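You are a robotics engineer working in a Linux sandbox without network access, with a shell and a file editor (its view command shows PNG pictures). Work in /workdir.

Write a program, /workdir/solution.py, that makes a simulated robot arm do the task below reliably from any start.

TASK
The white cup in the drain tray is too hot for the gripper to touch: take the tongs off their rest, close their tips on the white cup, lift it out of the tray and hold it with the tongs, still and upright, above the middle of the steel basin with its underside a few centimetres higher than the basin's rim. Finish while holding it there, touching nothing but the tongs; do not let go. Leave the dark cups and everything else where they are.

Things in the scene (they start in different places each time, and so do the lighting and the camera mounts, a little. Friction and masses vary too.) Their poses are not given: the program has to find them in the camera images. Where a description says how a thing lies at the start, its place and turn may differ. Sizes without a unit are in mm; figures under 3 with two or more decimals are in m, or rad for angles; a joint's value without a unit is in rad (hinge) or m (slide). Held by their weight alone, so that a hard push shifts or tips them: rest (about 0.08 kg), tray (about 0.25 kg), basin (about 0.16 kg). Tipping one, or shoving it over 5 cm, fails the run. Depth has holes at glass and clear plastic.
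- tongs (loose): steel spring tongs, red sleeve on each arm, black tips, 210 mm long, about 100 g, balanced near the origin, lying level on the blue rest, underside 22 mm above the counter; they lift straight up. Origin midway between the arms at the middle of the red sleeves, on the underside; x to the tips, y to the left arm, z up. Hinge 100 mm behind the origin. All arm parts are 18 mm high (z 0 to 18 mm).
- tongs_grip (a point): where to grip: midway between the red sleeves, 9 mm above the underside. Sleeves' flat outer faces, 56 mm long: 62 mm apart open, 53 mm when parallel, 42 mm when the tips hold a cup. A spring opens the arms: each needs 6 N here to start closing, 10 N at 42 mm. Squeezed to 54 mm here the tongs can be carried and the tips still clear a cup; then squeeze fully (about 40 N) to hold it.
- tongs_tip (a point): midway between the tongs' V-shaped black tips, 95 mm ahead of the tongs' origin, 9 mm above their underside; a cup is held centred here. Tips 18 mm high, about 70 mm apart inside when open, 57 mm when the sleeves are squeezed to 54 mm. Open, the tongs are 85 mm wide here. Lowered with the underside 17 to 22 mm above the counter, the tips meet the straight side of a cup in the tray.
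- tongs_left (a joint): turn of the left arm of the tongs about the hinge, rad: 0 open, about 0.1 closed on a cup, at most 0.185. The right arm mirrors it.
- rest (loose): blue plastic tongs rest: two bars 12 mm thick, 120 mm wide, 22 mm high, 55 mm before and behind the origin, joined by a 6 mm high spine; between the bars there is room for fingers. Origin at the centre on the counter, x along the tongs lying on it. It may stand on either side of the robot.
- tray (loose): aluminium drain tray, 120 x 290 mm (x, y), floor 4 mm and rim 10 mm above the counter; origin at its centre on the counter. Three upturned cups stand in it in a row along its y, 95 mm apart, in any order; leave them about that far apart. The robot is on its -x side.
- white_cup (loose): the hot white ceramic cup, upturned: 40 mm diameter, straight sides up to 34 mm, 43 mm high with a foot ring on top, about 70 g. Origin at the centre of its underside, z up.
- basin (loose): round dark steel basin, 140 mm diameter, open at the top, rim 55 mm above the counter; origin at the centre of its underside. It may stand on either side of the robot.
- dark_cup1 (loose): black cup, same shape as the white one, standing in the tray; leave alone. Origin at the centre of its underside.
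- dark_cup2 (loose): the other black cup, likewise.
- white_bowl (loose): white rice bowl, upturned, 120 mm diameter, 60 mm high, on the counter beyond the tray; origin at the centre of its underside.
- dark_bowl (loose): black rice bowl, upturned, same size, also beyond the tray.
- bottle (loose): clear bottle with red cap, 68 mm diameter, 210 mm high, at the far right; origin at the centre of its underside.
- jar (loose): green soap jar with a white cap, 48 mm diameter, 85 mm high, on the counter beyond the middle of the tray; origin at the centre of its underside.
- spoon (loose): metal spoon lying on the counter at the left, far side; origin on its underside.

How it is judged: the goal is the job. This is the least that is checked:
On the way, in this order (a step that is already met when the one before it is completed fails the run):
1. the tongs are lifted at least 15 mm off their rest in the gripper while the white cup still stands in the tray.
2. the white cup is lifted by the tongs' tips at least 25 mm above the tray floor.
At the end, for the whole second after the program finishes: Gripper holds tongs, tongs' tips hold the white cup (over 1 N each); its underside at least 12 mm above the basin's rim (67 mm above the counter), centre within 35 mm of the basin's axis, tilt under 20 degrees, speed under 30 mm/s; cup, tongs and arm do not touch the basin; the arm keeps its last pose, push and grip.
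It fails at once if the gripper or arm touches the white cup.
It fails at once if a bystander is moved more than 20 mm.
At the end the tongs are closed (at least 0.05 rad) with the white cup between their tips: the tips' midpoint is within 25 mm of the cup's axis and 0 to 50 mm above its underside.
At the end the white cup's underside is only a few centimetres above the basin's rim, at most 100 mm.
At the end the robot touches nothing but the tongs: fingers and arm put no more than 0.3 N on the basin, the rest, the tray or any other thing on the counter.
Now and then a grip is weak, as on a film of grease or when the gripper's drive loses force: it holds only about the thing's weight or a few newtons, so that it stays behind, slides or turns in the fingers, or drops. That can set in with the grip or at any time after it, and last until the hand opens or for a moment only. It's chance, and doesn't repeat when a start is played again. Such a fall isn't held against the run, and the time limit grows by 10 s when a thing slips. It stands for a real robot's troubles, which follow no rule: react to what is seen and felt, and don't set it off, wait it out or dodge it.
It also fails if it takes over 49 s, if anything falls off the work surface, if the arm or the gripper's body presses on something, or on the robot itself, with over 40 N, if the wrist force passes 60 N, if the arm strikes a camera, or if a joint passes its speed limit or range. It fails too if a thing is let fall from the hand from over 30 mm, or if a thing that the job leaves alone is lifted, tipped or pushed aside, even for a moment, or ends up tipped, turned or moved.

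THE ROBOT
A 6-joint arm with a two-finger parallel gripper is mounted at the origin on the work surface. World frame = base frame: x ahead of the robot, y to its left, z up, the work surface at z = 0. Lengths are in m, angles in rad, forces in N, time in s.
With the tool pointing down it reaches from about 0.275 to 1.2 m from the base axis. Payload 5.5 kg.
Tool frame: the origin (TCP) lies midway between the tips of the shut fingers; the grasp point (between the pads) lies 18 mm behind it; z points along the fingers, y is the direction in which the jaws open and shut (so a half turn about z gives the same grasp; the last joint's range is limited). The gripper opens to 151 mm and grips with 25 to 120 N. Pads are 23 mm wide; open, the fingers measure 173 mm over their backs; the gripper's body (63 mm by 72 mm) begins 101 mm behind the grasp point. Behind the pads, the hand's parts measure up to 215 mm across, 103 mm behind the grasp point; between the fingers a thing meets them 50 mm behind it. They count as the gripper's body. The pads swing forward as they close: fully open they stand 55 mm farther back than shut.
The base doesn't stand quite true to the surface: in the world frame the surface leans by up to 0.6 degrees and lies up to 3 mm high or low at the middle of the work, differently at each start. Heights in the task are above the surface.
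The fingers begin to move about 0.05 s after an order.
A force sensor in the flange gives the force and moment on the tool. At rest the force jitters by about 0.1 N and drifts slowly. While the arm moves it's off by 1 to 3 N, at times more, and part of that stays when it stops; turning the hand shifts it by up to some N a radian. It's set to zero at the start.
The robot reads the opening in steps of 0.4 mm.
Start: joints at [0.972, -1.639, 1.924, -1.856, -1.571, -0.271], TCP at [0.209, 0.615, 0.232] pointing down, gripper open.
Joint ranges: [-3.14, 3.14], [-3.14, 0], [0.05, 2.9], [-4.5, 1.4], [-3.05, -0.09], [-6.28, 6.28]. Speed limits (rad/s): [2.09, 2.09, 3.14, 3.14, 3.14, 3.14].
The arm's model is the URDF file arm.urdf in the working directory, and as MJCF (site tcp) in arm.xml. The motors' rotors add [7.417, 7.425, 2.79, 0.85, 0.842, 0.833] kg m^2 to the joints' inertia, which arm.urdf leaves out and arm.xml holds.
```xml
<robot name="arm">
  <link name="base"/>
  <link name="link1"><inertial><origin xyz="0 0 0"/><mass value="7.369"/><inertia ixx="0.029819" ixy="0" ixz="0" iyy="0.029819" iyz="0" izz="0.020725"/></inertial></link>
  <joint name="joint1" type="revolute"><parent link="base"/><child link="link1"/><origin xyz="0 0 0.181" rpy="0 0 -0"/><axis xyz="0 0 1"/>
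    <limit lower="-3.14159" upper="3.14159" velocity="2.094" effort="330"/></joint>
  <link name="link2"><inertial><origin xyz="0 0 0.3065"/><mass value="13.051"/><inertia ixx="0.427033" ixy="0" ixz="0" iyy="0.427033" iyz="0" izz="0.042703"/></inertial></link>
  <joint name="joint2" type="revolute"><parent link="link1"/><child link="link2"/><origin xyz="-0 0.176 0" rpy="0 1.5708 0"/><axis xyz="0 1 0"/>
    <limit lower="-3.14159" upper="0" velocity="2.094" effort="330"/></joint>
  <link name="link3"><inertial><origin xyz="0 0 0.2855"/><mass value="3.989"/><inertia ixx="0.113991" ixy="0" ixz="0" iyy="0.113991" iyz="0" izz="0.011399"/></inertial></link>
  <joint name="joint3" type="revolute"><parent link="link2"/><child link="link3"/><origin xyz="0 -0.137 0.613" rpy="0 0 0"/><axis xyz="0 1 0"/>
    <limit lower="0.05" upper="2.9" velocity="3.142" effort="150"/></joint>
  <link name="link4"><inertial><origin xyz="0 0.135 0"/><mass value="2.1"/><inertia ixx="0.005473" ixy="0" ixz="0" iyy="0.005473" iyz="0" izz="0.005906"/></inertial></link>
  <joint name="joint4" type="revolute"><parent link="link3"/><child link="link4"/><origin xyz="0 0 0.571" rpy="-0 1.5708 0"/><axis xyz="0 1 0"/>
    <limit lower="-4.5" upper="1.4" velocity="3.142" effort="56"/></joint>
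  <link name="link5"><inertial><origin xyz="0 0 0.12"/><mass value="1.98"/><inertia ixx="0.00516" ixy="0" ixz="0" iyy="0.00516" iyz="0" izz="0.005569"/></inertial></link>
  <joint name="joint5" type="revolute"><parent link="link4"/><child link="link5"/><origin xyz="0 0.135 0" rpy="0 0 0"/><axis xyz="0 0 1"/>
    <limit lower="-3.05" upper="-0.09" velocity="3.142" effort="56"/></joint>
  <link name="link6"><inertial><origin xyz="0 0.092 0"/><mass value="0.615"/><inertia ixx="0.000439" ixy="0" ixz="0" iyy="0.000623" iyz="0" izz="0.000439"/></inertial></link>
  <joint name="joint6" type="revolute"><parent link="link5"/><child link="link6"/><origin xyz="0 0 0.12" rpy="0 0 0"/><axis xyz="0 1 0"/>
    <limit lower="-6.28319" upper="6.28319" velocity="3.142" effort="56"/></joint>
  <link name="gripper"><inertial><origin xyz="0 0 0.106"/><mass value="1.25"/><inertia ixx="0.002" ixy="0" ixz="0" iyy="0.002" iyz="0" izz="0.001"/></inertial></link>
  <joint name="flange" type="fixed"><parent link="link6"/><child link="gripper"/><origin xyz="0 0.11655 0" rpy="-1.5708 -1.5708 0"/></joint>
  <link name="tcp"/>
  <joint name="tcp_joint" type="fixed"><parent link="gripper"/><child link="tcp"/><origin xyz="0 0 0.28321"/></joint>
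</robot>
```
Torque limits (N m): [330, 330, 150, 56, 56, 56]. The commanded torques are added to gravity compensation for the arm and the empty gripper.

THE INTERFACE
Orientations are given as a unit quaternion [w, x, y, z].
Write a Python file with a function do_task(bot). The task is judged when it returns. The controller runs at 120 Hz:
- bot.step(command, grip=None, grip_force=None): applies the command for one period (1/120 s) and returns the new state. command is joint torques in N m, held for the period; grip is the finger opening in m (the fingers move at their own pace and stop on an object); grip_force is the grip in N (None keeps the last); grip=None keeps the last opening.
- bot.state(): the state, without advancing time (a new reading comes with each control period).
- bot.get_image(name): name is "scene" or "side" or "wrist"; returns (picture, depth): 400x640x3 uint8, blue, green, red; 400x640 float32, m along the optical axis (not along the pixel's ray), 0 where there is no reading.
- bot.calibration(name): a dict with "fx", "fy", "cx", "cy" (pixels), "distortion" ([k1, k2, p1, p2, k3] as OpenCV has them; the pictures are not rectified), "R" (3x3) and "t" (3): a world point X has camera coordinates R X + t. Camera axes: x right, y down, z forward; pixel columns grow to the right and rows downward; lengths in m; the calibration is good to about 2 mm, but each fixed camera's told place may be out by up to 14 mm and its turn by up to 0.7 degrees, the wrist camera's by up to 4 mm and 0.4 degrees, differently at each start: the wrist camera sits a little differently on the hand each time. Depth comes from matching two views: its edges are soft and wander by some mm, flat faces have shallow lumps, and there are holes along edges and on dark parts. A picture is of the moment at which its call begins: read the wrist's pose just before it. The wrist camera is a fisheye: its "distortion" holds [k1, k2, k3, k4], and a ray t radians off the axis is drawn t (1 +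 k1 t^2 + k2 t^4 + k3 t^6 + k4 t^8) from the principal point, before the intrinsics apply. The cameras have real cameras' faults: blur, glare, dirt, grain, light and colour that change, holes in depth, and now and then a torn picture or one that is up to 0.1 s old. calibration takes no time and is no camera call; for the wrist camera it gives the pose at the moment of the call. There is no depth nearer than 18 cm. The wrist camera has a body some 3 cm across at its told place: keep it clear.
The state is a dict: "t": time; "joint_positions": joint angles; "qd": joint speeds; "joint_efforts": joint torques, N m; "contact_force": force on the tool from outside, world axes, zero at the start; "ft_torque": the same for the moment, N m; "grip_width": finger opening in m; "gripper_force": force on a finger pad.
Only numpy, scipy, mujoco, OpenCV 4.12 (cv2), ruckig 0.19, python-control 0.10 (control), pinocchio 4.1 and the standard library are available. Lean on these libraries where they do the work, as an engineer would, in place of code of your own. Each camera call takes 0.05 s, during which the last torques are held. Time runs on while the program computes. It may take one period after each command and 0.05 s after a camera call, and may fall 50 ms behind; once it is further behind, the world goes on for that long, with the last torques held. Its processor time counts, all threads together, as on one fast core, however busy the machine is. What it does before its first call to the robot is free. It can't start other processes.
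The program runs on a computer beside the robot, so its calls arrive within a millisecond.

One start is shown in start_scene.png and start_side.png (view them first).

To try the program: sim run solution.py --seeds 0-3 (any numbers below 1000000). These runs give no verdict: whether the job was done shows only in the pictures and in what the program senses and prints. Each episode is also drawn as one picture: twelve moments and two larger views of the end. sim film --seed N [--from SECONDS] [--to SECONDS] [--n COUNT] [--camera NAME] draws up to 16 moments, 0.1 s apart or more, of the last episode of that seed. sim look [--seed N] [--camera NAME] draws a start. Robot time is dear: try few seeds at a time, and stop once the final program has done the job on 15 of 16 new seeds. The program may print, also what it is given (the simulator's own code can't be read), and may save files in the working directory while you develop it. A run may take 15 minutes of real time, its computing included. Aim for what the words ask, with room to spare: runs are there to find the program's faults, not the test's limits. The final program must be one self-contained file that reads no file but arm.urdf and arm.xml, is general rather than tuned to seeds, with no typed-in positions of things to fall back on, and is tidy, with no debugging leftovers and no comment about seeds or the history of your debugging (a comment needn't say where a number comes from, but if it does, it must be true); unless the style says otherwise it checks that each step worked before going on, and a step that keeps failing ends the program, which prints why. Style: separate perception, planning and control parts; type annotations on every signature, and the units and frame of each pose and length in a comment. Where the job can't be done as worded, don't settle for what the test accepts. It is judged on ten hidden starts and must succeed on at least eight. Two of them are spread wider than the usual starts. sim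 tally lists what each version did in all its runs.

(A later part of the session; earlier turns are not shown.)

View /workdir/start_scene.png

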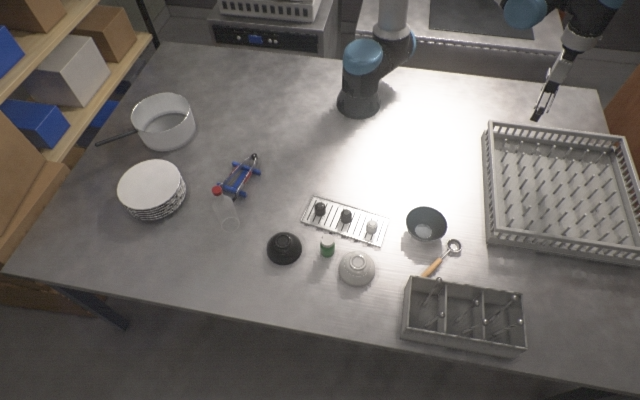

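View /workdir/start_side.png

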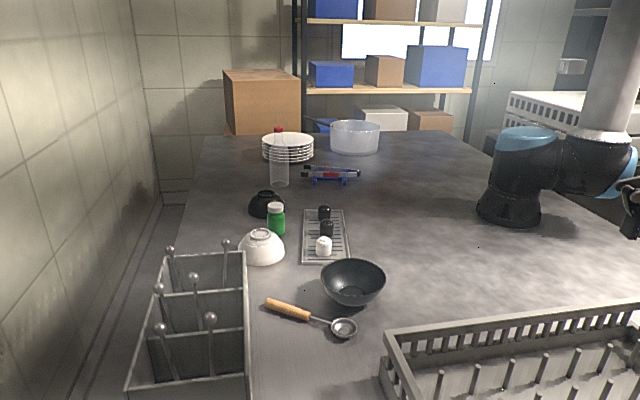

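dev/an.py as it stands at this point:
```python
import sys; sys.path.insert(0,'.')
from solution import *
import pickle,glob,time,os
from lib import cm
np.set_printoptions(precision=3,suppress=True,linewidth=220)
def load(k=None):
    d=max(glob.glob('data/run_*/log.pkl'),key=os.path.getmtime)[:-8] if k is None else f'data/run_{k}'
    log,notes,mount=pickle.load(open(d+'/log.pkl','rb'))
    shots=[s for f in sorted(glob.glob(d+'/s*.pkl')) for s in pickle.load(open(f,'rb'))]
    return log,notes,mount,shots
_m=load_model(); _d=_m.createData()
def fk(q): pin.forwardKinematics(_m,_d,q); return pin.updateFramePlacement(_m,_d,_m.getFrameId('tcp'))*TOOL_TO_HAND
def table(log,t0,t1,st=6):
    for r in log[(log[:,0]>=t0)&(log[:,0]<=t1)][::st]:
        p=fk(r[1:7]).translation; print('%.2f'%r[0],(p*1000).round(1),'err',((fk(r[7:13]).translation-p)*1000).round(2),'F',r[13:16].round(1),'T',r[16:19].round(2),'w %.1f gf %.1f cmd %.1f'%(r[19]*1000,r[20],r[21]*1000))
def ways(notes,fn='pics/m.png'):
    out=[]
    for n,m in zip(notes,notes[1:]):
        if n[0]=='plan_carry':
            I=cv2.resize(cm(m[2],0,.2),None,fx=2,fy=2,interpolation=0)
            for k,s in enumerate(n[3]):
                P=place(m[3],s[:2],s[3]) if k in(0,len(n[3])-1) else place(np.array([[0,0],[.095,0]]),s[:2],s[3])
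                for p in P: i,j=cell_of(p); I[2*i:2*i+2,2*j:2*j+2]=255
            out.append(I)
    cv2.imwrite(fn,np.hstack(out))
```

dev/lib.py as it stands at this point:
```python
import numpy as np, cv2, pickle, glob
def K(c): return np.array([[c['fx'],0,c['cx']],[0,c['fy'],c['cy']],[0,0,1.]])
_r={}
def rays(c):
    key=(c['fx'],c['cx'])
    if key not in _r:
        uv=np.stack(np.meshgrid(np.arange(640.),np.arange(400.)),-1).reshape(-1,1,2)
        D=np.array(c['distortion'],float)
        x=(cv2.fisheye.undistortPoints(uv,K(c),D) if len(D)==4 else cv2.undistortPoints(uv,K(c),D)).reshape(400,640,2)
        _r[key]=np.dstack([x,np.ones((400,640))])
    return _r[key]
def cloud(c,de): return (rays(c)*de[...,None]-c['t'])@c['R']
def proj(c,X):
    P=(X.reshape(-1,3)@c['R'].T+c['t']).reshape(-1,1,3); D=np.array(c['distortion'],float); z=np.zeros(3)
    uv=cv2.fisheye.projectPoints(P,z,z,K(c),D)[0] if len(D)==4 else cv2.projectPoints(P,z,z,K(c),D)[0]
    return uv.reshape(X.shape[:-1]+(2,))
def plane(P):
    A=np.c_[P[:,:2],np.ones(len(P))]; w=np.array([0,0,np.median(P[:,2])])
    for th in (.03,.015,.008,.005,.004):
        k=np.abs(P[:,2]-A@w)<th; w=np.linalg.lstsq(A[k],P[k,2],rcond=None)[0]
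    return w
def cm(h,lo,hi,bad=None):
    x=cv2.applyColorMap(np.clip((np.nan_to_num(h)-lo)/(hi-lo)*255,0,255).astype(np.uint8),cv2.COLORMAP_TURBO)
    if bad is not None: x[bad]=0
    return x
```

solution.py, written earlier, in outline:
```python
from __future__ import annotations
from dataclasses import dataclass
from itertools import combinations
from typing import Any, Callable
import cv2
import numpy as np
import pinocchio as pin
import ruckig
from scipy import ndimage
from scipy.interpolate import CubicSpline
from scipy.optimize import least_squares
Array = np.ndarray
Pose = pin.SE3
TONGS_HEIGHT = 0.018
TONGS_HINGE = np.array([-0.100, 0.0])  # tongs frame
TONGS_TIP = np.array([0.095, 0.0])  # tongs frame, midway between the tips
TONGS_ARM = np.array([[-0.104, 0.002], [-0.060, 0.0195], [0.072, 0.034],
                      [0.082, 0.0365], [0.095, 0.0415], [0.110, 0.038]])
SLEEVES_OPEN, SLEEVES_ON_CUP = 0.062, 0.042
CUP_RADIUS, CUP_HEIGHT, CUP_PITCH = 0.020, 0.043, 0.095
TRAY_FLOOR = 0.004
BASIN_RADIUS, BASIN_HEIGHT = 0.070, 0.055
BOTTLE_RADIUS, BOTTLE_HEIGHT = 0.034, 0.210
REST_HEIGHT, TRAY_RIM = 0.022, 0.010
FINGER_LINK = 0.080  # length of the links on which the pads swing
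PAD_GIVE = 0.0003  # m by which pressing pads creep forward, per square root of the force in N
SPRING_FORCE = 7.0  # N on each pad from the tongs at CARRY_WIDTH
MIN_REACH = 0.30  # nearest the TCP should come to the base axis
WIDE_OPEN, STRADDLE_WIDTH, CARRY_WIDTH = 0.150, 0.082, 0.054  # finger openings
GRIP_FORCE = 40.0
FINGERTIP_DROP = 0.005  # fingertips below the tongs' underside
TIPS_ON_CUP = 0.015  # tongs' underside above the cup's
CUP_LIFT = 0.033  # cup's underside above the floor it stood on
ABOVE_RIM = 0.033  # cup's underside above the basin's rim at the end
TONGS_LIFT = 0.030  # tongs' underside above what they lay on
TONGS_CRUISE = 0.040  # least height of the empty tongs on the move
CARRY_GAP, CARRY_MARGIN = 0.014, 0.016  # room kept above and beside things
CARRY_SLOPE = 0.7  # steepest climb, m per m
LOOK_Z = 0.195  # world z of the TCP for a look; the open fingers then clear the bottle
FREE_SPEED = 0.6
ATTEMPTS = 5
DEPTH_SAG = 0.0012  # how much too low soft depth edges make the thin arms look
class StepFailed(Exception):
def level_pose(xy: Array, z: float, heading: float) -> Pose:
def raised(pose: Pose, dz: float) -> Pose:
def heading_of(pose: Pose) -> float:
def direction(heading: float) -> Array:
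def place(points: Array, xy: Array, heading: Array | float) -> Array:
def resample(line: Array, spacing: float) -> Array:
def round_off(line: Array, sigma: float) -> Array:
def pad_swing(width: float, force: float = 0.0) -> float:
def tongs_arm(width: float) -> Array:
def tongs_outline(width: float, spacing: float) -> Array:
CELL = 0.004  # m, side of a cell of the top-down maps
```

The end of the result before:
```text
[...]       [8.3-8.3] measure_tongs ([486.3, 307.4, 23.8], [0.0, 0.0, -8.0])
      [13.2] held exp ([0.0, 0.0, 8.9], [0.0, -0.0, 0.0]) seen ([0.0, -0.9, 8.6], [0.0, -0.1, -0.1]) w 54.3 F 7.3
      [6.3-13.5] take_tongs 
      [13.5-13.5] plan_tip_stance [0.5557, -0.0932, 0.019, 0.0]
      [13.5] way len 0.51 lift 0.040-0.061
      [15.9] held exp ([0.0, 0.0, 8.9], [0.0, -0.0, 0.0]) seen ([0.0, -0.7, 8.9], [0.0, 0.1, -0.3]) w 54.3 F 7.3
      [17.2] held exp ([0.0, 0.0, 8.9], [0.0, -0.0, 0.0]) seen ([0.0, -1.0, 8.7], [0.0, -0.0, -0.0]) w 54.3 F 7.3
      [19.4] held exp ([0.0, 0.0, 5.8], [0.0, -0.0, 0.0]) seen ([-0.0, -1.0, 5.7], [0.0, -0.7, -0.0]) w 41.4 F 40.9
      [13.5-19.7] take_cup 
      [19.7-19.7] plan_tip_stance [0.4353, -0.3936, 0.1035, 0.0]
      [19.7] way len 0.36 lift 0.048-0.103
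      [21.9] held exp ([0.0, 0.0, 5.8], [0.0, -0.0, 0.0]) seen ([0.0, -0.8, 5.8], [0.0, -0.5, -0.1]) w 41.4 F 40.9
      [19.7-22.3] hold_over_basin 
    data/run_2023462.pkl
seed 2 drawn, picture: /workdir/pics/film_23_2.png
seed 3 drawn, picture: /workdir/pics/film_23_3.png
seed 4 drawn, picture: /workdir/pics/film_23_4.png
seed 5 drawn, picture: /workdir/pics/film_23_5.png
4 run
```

```bash
cd /workdir; cat > dev/a4.py <<'EOF'
from an import *
ims=[];W=[]
for k in sys.argv[1:]:
    log,notes,mount,shots=load(k)
    w=[s for s in shots if s[0]=='wrist']
    t=[n for n in notes if n[0]=='locate_held']
    row=[]
    for n in t[-3:]:
        s=[s for s in w if n[1]<s[1]['t']<n[2]][1]; row.append(cv2.resize((255*(s[3][:150,230:420]/255.)**.6).astype(np.uint8),None,fx=2.5,fy=2.5))
    ims.append(np.hstack(row)); ways(notes,'pics/t.png'); W.append(cv2.imread('pics/t.png')[80:440,:1600])
cv2.imwrite('pics/m2.png',np.vstack(ims)); cv2.imwrite('pics/m.png',np.vstack(W))
EOF
python3 dev/a4.py 1549754 1999181 1781781 2023462
```

View /workdir/pics/m.png

View /workdir/pics/m2.png

View /workdir/pics/film_23_4.png

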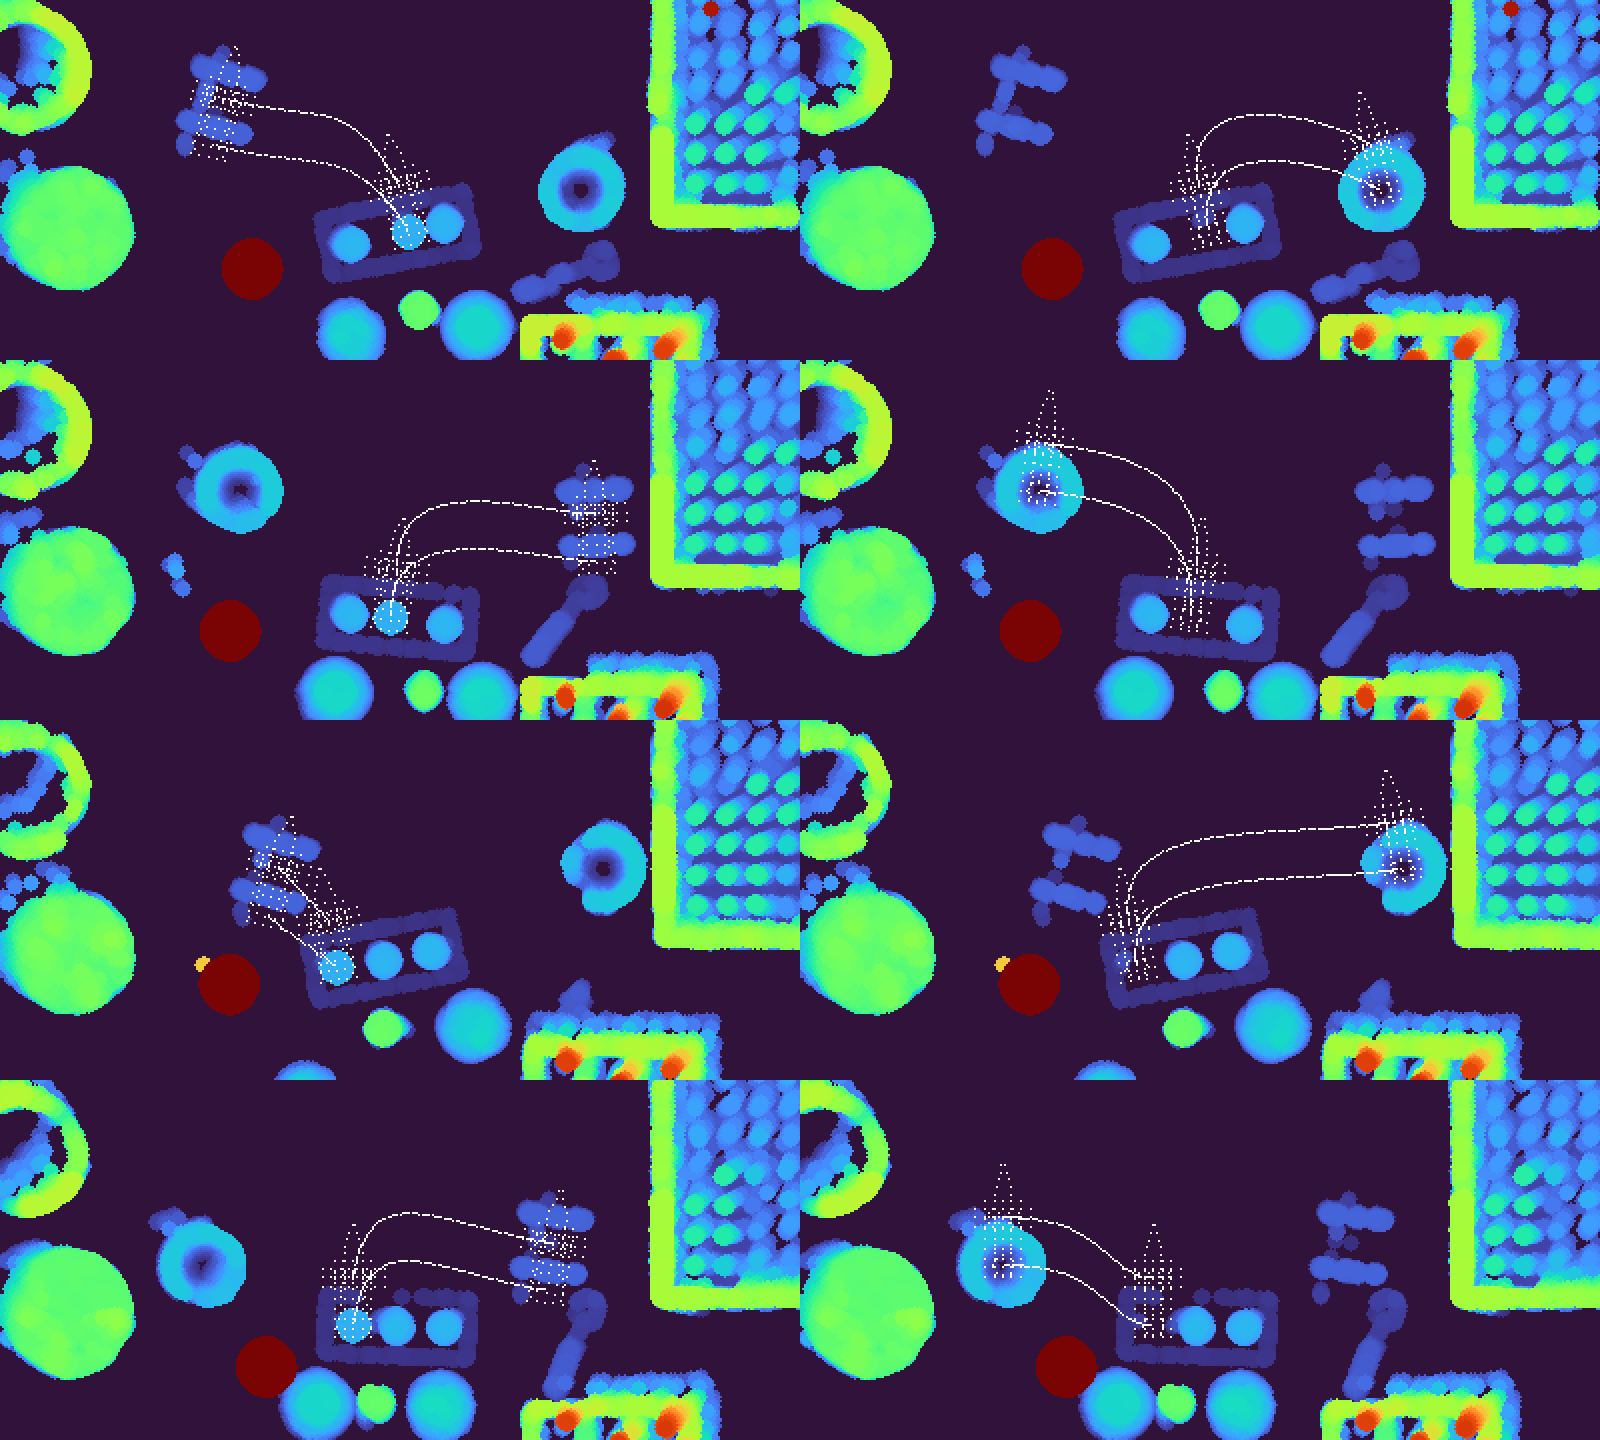

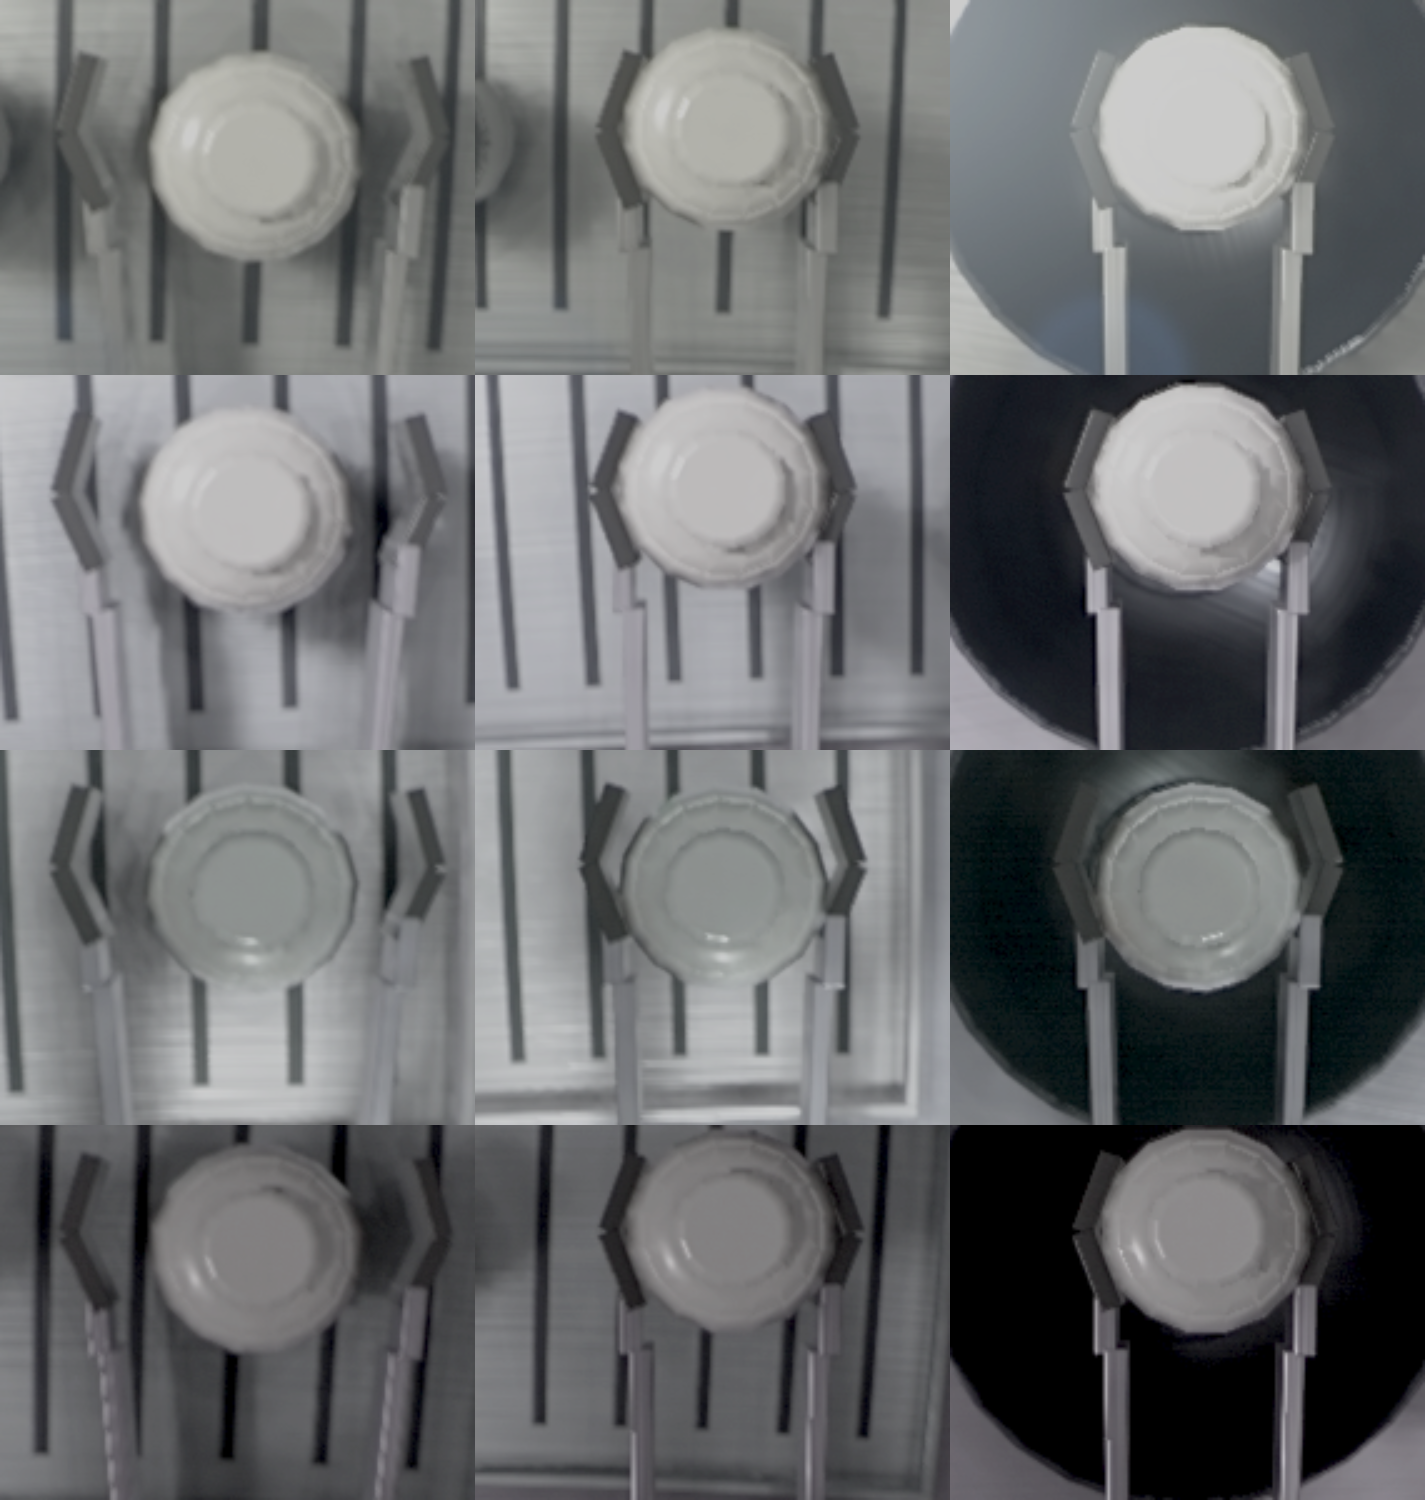

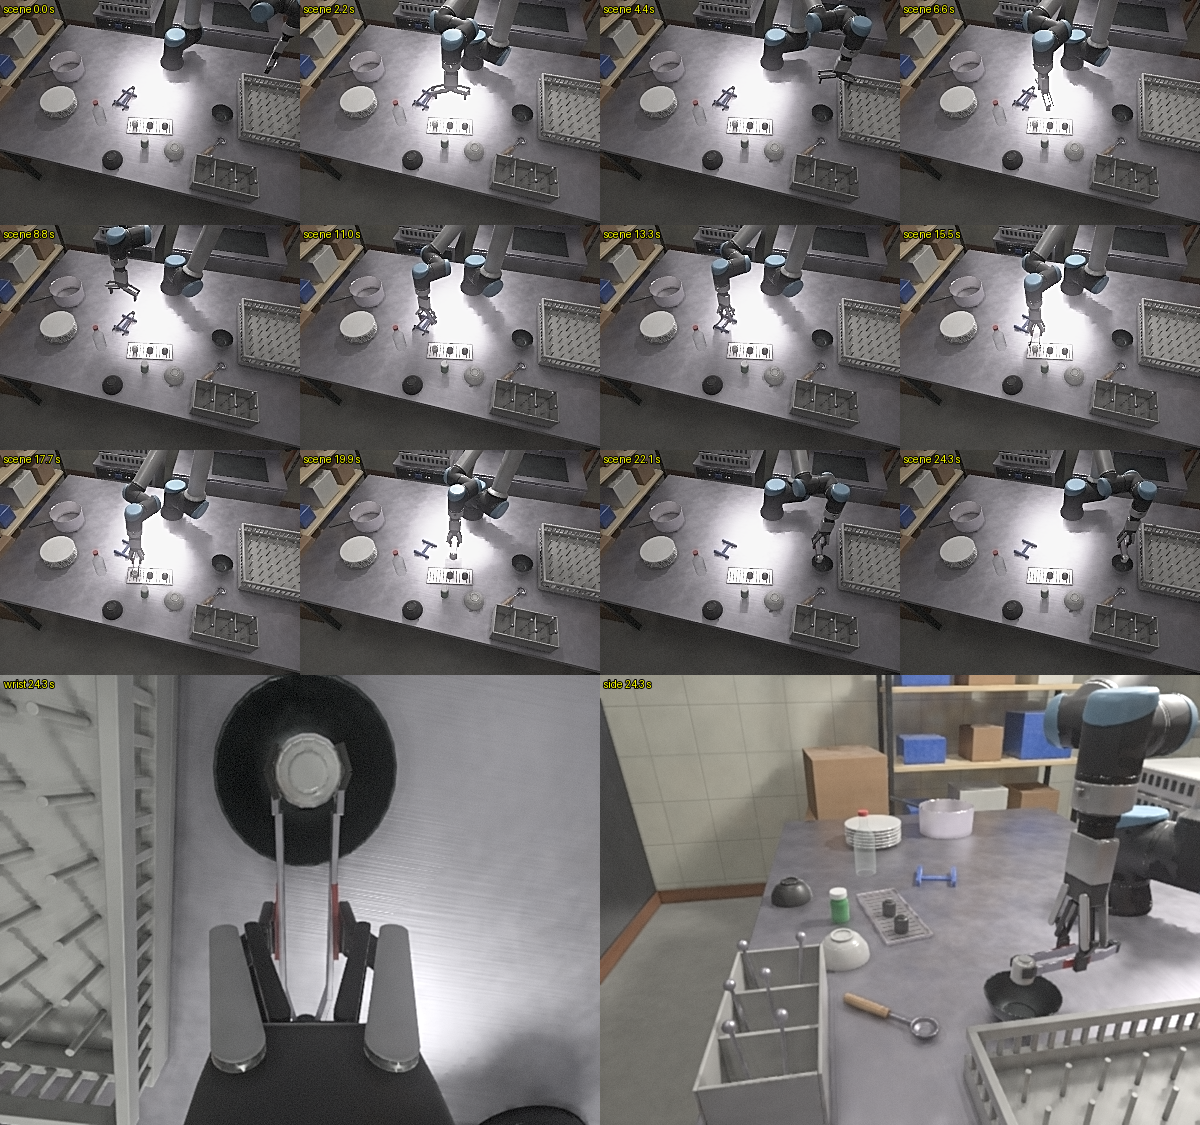

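```bash
cd /workdir; cat > dev/a5.py <<'EOF'
from an import *
from lib import proj
out=[]
for k in sys.argv[1:]:
    log,notes,mount,shots=load(k)
    n=[n for n in notes if n[0]=='measure_tongs'][0]; T=n[3]
    s=[s for s in shots if s[1]['t']<n[1]][-1]
    h=[n for n in notes if n[0]=='locate_held'][2]; s2=[s for s in shots if h[1]<s[1]['t']<h[2]][1]
    row=[]
    for s,T,w in ((s,T,.062),(s2,fk(s2[1]['joint_positions'])*Pose(np.eye(3),np.array([0,0,.0089])),.0543)):
        cam=(fk(s[1]['joint_positions'])*mount).inverse(); c=dict(s[2],R=cam.rotation,t=cam.translation)
        g=np.stack(np.meshgrid(np.arange(-.115,.125,.00025),np.arange(.05,-.05,-.00025)),-1)
        X=transform(T,np.dstack([g,np.full(g.shape[:2],.018)]).reshape(-1,3)).reshape(*g.shape[:2],3); uv=proj(c,X).astype(np.float32)
        a=cv2.remap(s[3],uv[...,0],uv[...,1],cv2.INTER_CUBIC); a=(255*(a/255.)**.55).astype(np.uint8)
        a[:,20::40]//=2
        for p in tongs_outline(w,.003): cv2.circle(a,(int((p[0]+.115)*4000),int((.05-p[1])*4000)),1,(0,255,0),-1)
        for x in(-.1,-.028,.028,.095): a[:,int((x+.115)*4000)]=(0,255,255)
        row.append(a)
    out.append(np.hstack(row))
cv2.imwrite('pics/m.png',np.vstack(out))
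EOF
python3 dev/a5.py 1549754 1999181 1781781 2023462
```

View /workdir/pics/m.png

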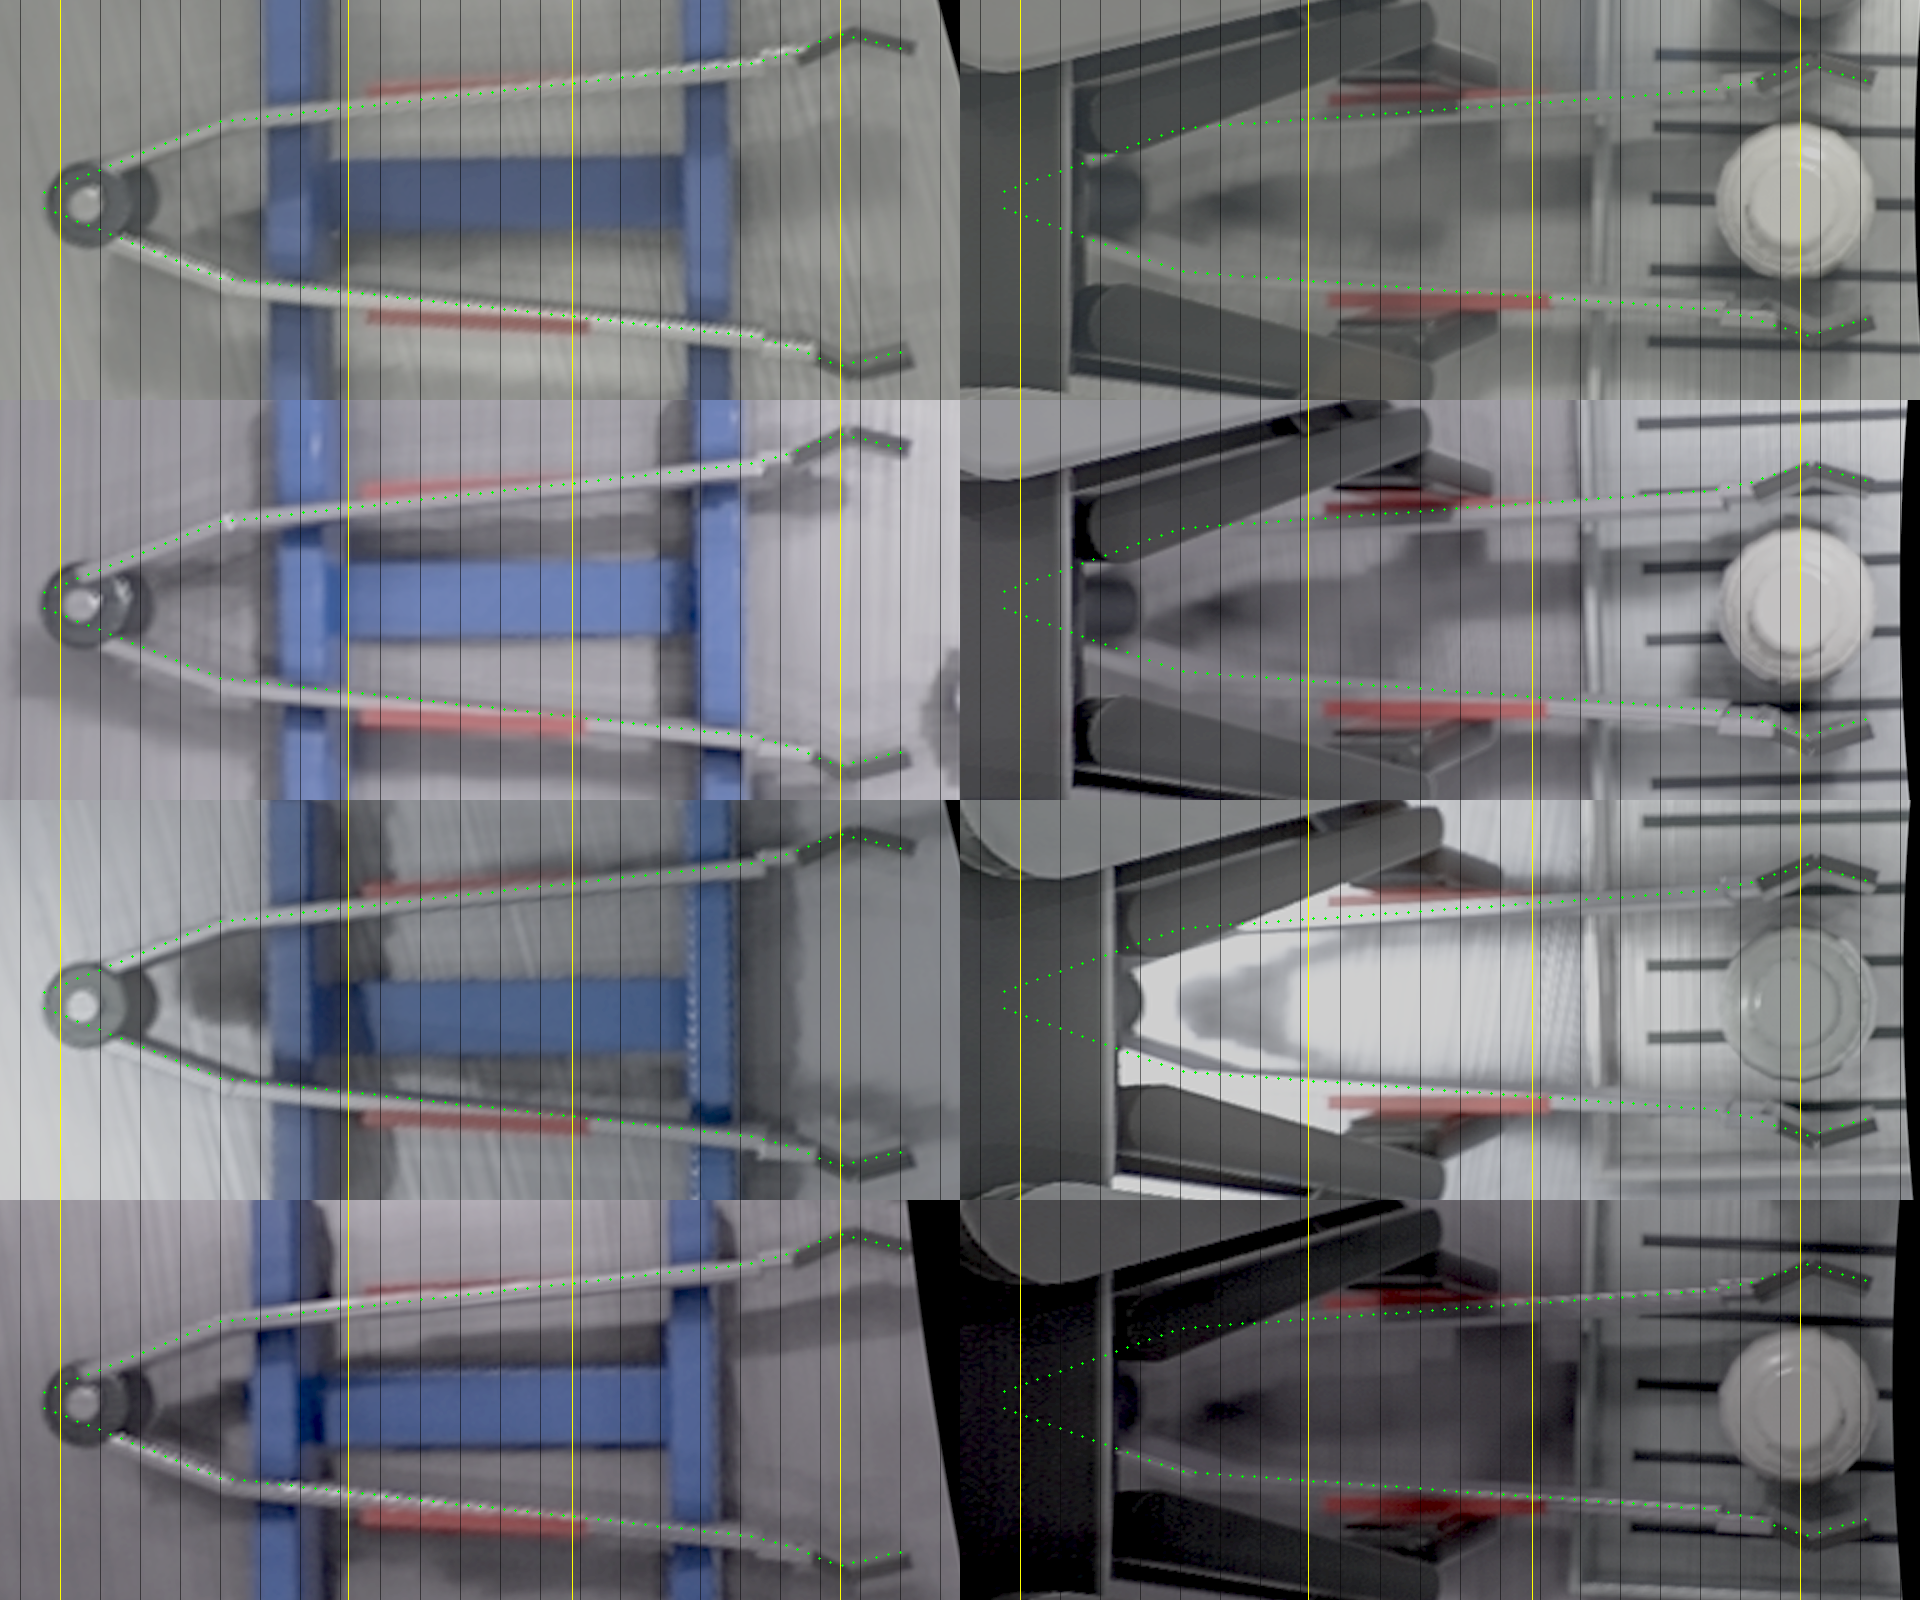

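```bash
cd /workdir; cat > dev/a6.py <<'EOF'
from an import *
import solution as S
L=[];V=[]
for k in sys.argv[1:]:
    log,notes,mount,shots=load(k)
    n=[n for n in notes if n[0]=='measure_tongs'][0]; T=n[3]*Pose(np.eye(3),np.array([.0038,0,0]))
    ss=[s for s in shots if s[1]['t']<n[1]][-3:]; de=np.median([s[4] for s in ss],axis=0).astype(np.float32); R=pixel_rays(ss[0][2],True)
    P=transform(fk(ss[-1][1]['joint_positions'])*mount,R[de>0]*de[de>0,None]); V.append((View(P,ss[0][3][de>0],.001),T))
    l=transform(T.inverse(),P); L.append(l[(abs(l[:,2]-.0168)<.004)&(abs(l[:,1])<.05)&(abs(l[:,0])<.12)])
L=np.vstack(L)*1000
for x in range(-112,116,6):
    k=(L[:,0]>x-3)&(L[:,0]<x+3)
    if k.sum()>5: print(x,k.sum(),np.median(abs(L[k,1])).round(1),np.interp(x,*(1000*TONGS_ARM.T)).round(1),np.median(L[k,2]).round(1))
for arm in ([[-.092,.007],[-.060,.0195],[-.031,.0232],[-.027,.0258],[.028,.030],[.072,.034],[.082,.0365],[.095,.0415],[.110,.038]],
   [[-.104,.002],[-.060,.0195],[-.031,.0232],[-.027,.0258],[.028,.030],[.072,.034],[.082,.0365],[.095,.0415],[.110,.038]],):
    S.TONGS_ARM=np.array(arm)
    for v,T in V:
        p=measure_tongs(v,*tongs_spot(v,T.translation[:2])); print((T.inverse()*p).translation*1000)
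EOF
python3 dev/a6.py 1549754 1999181 1781781 2023462
```

```text
-106 160 3.6 2.0 17.2
-100 378 4.9 3.6 18.5
-94 479 5.1 6.0 18.4
-88 557 5.8 8.4 16.6
-82 179 12.8 10.8 15.5
-76 174 15.1 13.1 15.9
-70 161 17.5 15.5 15.9
-64 161 19.5 17.9 15.5
-58 128 21.0 19.7 15.5
-52 156 21.9 20.4 15.4
-46 167 22.4 21.0 15.4
-40 176 22.7 21.7 15.4
-34 176 23.1 22.4 15.6
-28 225 24.7 23.0 16.2
-22 323 26.4 23.7 17.2
-16 319 26.8 24.3 17.1
-10 305 27.1 25.0 17.0
-4 276 27.8 25.7 17.1
2 259 28.0 26.3 16.9
8 250 28.2 27.0 17.0
14 252 28.5 27.6 16.8
20 246 29.3 28.3 16.8
26 220 29.8 28.9 16.4
32 178 30.2 29.6 16.0
38 181 30.8 30.3 16.0
44 198 31.3 30.9 16.2
50 201 31.8 31.6 15.9
56 196 32.8 32.2 15.6
62 191 33.2 32.9 15.6
68 193 33.9 33.6 15.9
74 196 36.1 34.5 15.7
80 186 36.8 36.0 16.4
86 205 38.4 38.0 16.2
92 217 41.0 40.3 16.1
98 213 41.6 40.8 16.2
104 190 40.5 39.4 15.7
110 38 39.5 38.0 15.6
[-3.686  0.033  0.014]
[-3.912  0.031 -0.032]
[-3.597  0.003  0.034]
[-3.797  0.047 -0.042]
[-2.34   0.215  0.015]
[-2.262  0.103 -0.032]
[-1.838 -0.239  0.035]
[-2.785  0.02  -0.042]
```

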